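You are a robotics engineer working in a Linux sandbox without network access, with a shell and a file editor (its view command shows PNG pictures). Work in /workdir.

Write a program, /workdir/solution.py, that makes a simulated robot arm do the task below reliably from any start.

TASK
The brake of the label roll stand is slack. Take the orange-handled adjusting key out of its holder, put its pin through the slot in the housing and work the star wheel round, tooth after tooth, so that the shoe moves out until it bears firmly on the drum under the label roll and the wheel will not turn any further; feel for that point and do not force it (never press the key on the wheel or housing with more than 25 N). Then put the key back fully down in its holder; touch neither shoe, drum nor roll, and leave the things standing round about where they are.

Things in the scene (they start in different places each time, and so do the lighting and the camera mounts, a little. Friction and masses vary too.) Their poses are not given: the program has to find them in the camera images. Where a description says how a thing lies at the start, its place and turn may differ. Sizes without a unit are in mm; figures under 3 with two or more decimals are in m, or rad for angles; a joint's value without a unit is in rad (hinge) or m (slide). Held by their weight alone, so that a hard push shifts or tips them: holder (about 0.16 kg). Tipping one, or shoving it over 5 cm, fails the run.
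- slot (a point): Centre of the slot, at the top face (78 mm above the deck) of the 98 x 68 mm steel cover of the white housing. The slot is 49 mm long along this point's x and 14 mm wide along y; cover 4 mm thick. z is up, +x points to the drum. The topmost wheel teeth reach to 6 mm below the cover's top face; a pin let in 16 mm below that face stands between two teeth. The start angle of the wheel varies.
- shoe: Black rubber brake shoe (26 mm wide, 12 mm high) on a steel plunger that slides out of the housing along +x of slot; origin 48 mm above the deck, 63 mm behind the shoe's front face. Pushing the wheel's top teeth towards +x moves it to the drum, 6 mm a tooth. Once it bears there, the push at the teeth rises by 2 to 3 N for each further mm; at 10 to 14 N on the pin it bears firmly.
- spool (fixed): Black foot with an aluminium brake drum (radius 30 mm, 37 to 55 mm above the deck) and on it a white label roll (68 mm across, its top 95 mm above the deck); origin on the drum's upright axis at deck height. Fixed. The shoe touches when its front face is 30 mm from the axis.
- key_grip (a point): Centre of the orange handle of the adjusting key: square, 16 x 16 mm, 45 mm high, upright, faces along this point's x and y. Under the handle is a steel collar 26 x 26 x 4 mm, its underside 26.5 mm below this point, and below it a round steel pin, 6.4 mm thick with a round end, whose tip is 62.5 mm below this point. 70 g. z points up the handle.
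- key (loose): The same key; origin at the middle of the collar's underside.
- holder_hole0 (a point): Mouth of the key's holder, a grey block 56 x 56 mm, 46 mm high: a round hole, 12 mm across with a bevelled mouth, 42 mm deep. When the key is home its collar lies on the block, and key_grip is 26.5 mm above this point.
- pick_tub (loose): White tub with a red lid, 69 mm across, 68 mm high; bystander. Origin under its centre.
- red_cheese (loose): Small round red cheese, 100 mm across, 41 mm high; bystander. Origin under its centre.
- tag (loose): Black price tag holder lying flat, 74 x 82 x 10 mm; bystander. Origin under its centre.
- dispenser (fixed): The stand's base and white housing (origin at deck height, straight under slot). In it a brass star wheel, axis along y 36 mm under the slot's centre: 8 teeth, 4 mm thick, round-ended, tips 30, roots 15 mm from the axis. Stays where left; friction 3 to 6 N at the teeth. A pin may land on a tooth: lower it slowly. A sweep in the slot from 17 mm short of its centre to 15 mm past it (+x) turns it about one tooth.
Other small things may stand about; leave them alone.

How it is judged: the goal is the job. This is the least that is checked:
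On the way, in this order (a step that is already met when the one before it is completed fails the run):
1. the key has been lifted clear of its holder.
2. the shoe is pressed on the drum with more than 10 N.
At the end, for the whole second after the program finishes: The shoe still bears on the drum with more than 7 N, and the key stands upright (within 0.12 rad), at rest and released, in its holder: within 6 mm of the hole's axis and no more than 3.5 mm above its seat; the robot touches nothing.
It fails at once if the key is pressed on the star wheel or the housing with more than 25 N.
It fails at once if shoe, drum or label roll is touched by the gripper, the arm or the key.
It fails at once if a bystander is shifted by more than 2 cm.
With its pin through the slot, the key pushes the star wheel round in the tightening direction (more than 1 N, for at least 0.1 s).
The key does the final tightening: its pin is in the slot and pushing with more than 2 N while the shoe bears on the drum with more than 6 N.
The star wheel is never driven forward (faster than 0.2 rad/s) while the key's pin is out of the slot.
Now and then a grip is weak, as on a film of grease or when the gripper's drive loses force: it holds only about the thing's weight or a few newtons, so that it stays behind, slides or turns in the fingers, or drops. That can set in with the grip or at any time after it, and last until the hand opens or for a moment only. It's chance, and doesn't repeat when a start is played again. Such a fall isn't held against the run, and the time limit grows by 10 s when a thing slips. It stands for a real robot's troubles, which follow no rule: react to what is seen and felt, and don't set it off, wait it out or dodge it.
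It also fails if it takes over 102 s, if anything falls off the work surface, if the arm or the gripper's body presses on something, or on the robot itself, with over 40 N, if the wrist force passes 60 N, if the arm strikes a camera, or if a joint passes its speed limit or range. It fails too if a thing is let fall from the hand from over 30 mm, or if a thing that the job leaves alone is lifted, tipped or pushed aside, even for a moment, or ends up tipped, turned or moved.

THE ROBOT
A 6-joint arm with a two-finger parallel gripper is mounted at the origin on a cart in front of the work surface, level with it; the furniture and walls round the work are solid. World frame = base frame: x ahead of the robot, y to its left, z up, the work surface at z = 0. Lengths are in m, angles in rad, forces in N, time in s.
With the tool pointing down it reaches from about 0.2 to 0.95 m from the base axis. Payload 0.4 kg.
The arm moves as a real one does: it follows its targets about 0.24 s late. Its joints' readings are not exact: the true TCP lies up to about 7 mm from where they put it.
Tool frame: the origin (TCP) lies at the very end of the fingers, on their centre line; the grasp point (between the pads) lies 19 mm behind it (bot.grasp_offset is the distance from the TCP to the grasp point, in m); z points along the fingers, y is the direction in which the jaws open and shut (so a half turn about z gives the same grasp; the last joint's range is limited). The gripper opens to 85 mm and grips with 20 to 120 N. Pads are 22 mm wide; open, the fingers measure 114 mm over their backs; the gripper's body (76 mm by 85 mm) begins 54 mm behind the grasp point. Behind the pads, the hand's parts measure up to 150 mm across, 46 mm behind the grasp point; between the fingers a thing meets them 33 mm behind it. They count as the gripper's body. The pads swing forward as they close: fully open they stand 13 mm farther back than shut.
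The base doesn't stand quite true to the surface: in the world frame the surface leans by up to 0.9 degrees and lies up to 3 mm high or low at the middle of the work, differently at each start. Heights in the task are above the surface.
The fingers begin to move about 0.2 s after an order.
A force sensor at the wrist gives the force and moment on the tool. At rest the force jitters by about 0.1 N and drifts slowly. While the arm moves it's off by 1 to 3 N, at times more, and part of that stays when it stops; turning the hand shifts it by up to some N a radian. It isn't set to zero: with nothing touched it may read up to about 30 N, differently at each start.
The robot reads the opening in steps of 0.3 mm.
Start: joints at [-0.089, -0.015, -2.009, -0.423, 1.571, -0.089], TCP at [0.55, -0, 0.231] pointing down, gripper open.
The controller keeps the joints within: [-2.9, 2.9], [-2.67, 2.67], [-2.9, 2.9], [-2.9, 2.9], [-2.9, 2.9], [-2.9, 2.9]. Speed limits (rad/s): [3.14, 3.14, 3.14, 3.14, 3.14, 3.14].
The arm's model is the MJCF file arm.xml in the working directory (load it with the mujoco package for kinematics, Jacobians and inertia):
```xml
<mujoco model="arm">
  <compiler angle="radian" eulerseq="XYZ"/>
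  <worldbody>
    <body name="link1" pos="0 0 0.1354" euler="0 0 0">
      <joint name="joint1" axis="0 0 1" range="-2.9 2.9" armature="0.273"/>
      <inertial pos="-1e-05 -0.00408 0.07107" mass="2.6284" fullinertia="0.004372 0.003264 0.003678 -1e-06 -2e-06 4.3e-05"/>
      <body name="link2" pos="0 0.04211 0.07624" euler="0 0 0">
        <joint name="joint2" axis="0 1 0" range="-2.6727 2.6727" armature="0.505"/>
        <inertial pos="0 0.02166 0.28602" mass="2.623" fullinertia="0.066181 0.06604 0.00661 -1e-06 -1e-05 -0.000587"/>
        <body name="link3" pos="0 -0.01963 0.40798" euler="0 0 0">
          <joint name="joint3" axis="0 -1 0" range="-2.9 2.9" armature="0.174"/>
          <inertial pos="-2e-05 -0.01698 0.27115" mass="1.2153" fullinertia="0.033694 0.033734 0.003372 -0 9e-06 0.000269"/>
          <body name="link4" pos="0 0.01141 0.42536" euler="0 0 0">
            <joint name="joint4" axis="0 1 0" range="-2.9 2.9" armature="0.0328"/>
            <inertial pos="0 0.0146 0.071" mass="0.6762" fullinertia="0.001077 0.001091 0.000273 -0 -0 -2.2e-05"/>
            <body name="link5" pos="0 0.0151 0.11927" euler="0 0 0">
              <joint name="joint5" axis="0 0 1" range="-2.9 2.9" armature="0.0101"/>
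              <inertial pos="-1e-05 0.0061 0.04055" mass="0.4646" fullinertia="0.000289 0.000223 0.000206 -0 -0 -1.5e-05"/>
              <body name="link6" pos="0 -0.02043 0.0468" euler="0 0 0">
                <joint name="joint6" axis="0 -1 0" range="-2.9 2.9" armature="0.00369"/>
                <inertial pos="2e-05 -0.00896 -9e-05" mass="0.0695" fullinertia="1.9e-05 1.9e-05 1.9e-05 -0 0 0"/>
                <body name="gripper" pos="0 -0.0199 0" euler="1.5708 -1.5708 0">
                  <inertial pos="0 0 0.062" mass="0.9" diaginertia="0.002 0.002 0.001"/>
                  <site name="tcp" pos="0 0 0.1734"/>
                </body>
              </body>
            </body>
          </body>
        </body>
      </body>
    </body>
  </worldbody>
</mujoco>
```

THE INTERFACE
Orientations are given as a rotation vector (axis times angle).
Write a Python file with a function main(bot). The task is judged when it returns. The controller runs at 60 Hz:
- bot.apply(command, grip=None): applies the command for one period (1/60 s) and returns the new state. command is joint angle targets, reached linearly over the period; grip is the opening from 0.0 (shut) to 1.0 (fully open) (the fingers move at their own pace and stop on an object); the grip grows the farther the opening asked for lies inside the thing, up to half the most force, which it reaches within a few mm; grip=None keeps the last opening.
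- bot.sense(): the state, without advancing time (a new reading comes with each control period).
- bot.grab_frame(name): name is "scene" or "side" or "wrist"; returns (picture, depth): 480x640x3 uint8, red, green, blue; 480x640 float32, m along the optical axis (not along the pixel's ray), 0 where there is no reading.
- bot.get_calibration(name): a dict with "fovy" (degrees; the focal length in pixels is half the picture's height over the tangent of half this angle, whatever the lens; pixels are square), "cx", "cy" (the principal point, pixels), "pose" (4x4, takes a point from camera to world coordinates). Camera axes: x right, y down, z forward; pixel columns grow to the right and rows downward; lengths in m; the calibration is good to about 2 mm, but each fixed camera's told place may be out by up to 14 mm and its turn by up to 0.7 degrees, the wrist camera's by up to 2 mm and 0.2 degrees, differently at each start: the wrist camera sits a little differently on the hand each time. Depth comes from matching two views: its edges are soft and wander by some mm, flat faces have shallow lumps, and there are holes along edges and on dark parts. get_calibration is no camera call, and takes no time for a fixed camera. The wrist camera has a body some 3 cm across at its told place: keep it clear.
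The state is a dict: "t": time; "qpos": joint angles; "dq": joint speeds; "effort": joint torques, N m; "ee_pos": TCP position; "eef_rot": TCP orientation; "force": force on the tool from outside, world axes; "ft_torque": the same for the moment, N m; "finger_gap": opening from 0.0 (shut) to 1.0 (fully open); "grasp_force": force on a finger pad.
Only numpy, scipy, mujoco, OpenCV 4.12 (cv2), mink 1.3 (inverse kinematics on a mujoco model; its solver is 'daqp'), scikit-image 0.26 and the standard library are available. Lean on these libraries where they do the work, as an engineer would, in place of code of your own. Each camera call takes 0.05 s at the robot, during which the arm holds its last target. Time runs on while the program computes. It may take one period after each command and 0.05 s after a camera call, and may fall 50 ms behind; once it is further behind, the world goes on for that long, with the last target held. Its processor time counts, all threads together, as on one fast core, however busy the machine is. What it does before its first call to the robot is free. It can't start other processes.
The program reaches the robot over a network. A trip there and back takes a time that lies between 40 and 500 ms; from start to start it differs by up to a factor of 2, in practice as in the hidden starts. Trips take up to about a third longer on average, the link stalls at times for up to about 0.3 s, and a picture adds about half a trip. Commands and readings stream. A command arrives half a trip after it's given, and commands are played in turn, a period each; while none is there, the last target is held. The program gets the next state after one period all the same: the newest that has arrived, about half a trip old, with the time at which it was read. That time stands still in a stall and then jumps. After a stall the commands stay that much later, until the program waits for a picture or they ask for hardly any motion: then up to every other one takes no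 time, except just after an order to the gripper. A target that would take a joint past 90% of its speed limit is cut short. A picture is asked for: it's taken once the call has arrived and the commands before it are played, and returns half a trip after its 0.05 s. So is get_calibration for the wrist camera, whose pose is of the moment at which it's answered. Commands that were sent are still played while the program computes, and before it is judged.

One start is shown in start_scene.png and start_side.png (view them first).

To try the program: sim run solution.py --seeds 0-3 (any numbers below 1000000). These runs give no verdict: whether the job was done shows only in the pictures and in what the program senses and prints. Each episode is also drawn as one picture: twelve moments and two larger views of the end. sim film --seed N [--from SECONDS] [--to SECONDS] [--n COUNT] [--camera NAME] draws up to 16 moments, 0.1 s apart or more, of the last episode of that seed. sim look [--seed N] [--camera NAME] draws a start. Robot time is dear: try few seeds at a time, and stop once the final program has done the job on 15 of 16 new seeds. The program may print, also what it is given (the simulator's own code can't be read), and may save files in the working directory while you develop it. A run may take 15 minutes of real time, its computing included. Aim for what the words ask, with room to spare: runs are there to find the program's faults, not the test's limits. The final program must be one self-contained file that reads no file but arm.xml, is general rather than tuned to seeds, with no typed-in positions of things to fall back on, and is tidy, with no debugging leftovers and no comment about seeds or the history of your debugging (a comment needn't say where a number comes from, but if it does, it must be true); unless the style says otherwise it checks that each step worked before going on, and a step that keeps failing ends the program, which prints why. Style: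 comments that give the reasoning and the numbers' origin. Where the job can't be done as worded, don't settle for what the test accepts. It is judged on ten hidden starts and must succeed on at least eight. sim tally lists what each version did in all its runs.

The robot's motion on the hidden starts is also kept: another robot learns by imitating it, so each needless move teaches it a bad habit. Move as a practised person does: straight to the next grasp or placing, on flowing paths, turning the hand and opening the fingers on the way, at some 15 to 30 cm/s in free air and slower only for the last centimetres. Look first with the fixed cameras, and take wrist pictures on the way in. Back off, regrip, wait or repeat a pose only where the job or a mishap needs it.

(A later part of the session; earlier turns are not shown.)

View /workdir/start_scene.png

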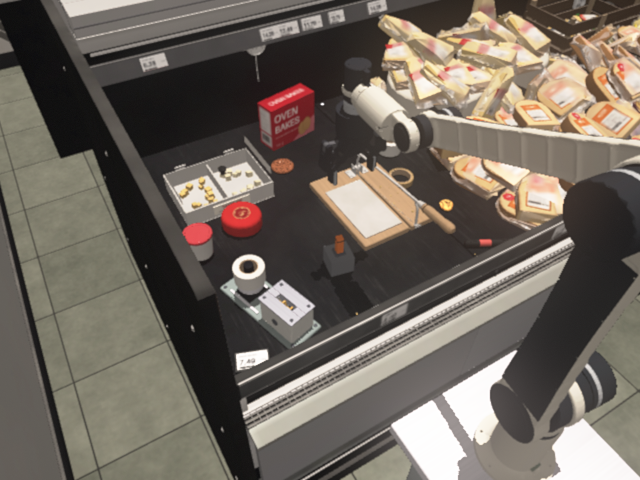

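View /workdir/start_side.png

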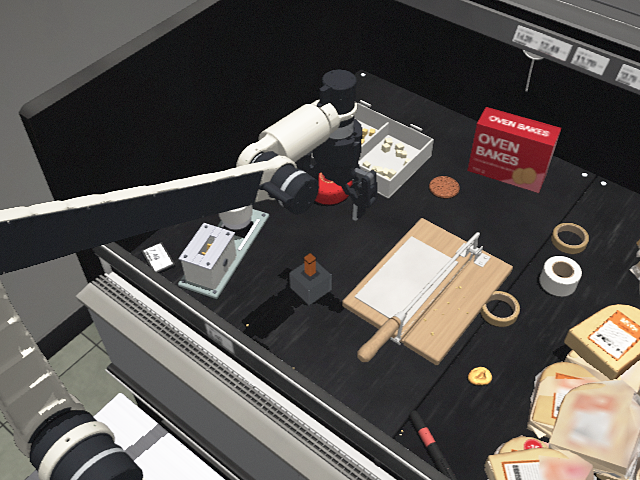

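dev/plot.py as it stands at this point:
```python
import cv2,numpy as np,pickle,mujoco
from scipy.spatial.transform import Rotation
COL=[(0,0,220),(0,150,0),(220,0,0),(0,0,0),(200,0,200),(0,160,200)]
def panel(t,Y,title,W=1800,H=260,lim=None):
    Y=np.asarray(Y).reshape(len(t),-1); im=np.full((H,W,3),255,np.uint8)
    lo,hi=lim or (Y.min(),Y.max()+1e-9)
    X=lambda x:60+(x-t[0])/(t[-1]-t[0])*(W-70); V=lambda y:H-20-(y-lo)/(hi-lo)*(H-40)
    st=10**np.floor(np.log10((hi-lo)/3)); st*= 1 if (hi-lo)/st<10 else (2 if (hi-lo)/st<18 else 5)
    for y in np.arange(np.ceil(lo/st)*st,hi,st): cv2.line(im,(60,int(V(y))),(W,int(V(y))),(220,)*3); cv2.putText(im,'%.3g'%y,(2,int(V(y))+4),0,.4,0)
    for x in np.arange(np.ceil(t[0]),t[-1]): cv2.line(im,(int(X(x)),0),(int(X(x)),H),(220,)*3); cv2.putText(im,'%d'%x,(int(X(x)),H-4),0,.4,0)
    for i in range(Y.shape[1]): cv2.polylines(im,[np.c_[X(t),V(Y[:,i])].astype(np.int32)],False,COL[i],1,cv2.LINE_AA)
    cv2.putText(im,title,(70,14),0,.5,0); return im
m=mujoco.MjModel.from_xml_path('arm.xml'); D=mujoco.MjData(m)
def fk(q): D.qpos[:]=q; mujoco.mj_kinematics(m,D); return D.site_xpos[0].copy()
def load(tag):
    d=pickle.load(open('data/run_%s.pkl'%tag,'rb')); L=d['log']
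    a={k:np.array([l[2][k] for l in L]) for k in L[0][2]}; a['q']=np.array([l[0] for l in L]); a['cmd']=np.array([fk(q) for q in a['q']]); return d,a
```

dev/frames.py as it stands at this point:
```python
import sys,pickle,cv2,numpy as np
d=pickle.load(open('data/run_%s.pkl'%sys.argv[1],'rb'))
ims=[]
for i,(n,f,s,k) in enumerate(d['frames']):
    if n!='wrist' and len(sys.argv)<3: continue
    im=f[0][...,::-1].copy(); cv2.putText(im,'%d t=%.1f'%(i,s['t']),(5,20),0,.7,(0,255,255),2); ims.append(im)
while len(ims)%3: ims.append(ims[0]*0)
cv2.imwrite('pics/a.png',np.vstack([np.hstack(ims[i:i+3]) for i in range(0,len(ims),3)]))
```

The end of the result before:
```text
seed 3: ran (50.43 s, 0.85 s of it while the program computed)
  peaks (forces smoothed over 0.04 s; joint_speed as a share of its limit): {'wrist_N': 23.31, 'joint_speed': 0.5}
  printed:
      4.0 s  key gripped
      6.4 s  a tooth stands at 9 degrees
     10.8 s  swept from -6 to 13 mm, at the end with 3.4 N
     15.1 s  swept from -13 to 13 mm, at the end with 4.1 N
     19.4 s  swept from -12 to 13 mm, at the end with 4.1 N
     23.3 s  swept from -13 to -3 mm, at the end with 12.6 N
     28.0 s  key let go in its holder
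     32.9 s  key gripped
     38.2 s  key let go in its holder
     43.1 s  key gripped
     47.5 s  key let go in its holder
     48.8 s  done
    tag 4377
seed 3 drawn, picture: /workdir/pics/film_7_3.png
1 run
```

```bash
cd /workdir; cat > dev/p4.py <<'E'
import sys; sys.path.insert(0,'dev')
from plot import *
d,a=load(sys.argv[1]); t=a['t']; S=d['extra']['slot']; R=S[:3,:3]
m=(t>float(sys.argv[2]))&(t<float(sys.argv[3])) if len(sys.argv)>2 else t>0
P=(a['ee_pos']-S[:3,3])@R*1e3-[0,0,44]; C=(a['cmd']-S[:3,3])@R*1e3-[0,0,44]; F=(a['force']-d['extra']['zero'])@R
v=np.linalg.norm(np.gradient(a['cmd'],axis=0),axis=1)*60
cv2.imwrite('pics/b.png',np.vstack([panel(t[m],np.c_[P,C[:,[0,2]]][m],'pin xyz, cmd x z',lim=(-22,20),H=400),panel(t[m],F[m],'F',H=400),panel(t[m],(a['ft_torque'])[m]@R,'M'),panel(t[m],np.c_[a['finger_gap']*85,a['grasp_force']][m],'gap'),panel(t[m],np.c_[v,a['ee_pos'][:,2]][m],'speed, z')]))
E
python dev/p4.py 4377 0 30; python dev/frames.py 4377
```

View /workdir/pics/b.png

View /workdir/pics/a.png

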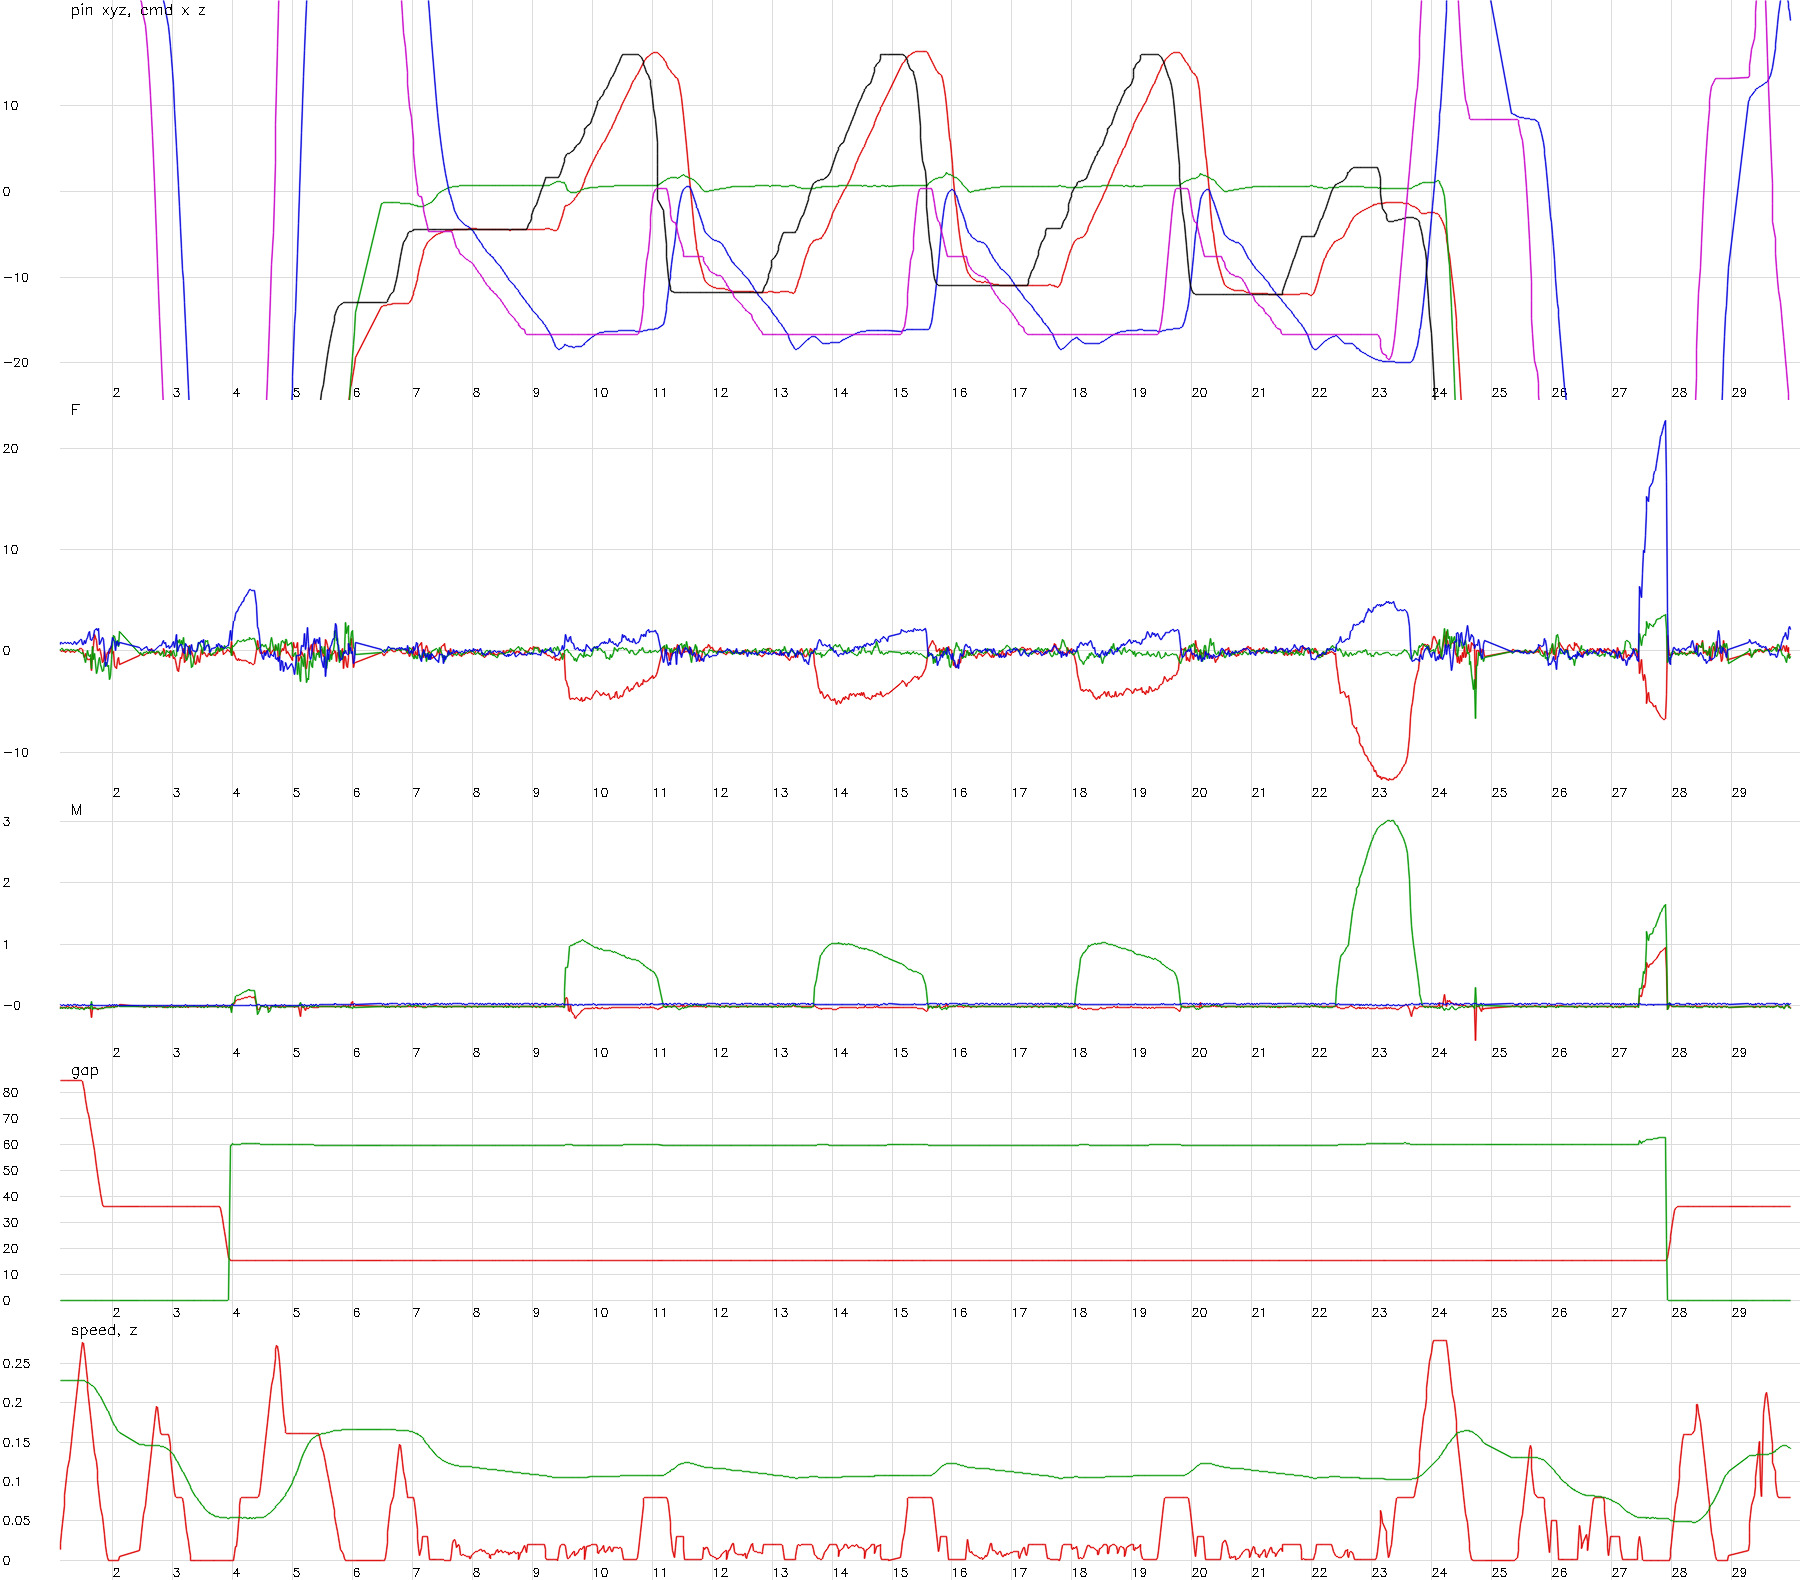

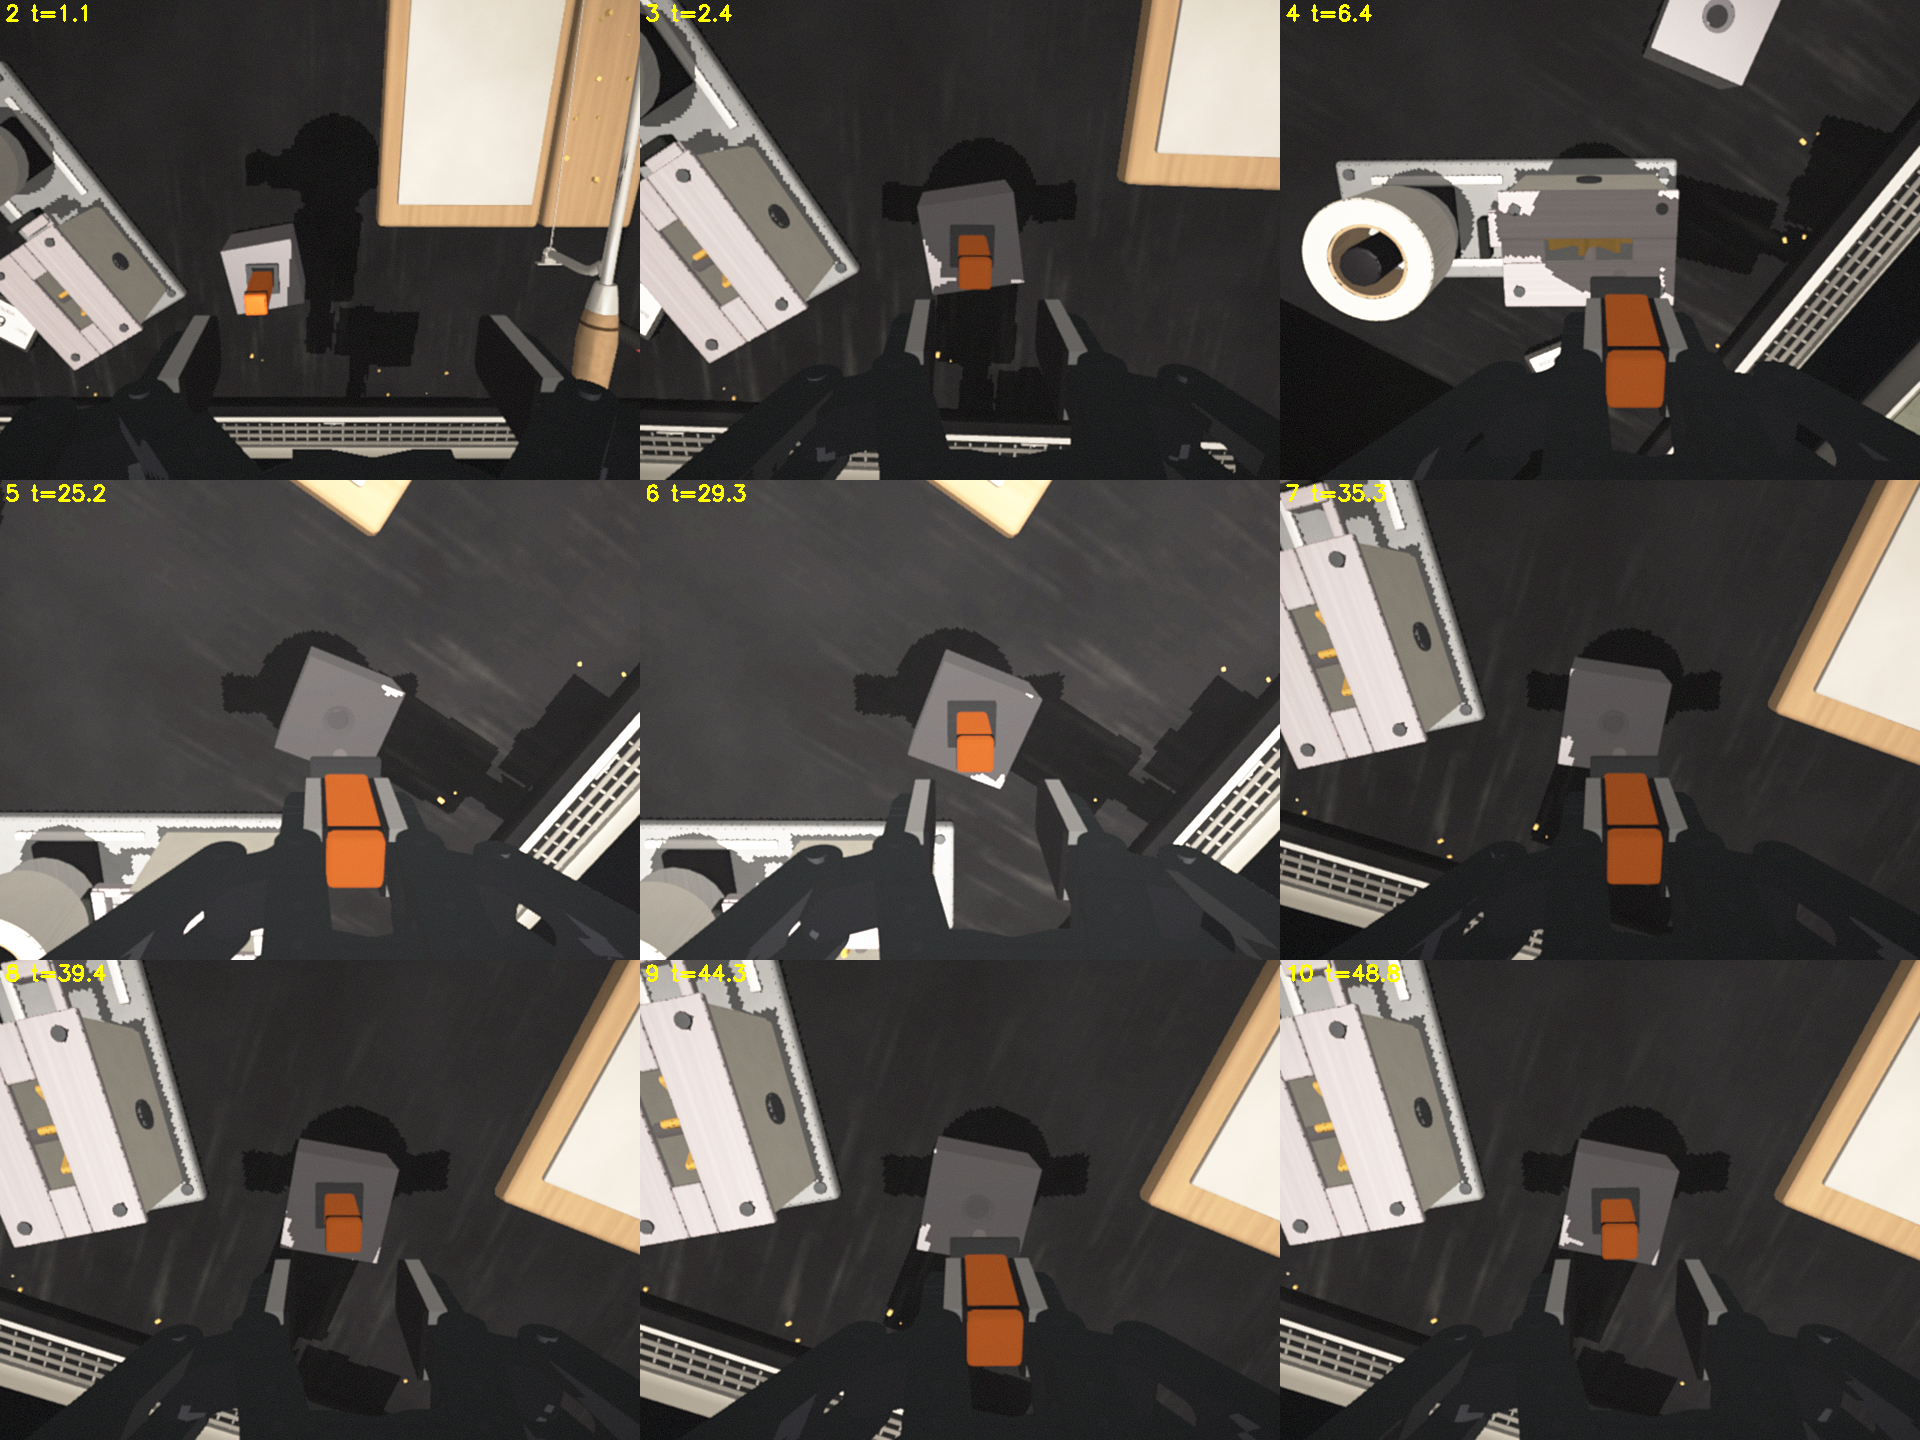

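```bash
cd /workdir; cat > dev/p5.py <<'E'
import sys; sys.path.insert(0,'dev')
from plot import *
np.set_printoptions(precision=2,suppress=True)
d,a=load('4377'); t=a['t']; R=d['extra']['slot'][:3,:3]; F=(a['force']-d['extra']['zero'])@R; E=(a['ee_pos']-a['cmd'])@R*1e3
for t0 in (23.0,23.05,27.6,27.75,27.85,4.25):
    i=np.searchsorted(t,t0); print(t0,F[i],E[i],(a['qpos']-a['q'])[i]*1e3)
for n,f,s,k in d['frames']:
    if k: print(round(s['t'],2),round(s['t']-t[k-1],2),(s['ee_pos']-a['cmd'][k-1])*1e3,s['dq'])
E
python dev/p5.py
```

```text
23.0 [-11.31  -0.5    3.82] [-4.54 -0.23 -2.72] [-1.46 -2.66 -7.94  2.75 -2.64 -0.52]
23.05 [-11.84  -0.36   4.32] [-4.4  -0.25 -2.87] [-1.34 -1.95 -7.34  3.14 -2.82 -0.36]
27.6 [-4.34  2.5  14.94] [ 1.44 -1.29  4.96] [ -0.57 -10.16   2.15   5.15  -0.63   0.91]
27.75 [-5.78  3.08 18.53] [ 2.05 -1.66  4.94] [-0.58 -8.52  2.3   0.87 -0.67  0.91]
27.85 [-6.66  3.38 21.77] [ 2.5  -1.95  4.92] [-0.57 -7.28  2.41 -2.35 -0.73  0.92]
4.25 [-1.17  1.17  5.89] [  0.12  -0.39 -13.29] [  0.1   38.05  -6.06 -46.3   -0.92   0.06]
2.43 0.33 [ 1.21 -0.29  2.41] [ 0.01 -0.   -0.04 -0.05 -0.    0.01]
6.38 0.33 [-0.46 -0.9   0.83] [ 0.02  0.02  0.01  0.   -0.01  0.09]
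25.19 0.31 [0.44 0.99 2.19] [-0.01  0.03 -0.02 -0.04  0.   -0.01]
29.27 0.32 [-0.92  0.88 -2.97] [-0.01 -0.03  0.02  0.05  0.   -0.  ]
35.29 0.31 [0.95 0.1  3.82] [-0.    0.04 -0.03 -0.05 -0.   -0.06]
39.42 0.26 [-0.83  1.04 -3.59] [-0.01 -0.05  0.02  0.06 -0.   -0.  ]
44.28 0.33 [-0.84  0.68 -2.91] [-0.01 -0.03  0.02  0.05 -0.02 -0.  ]
48.77 0.34 [-0.79  1.28 -2.71] [-0.   -0.03  0.02  0.04  0.   -0.  ]
```

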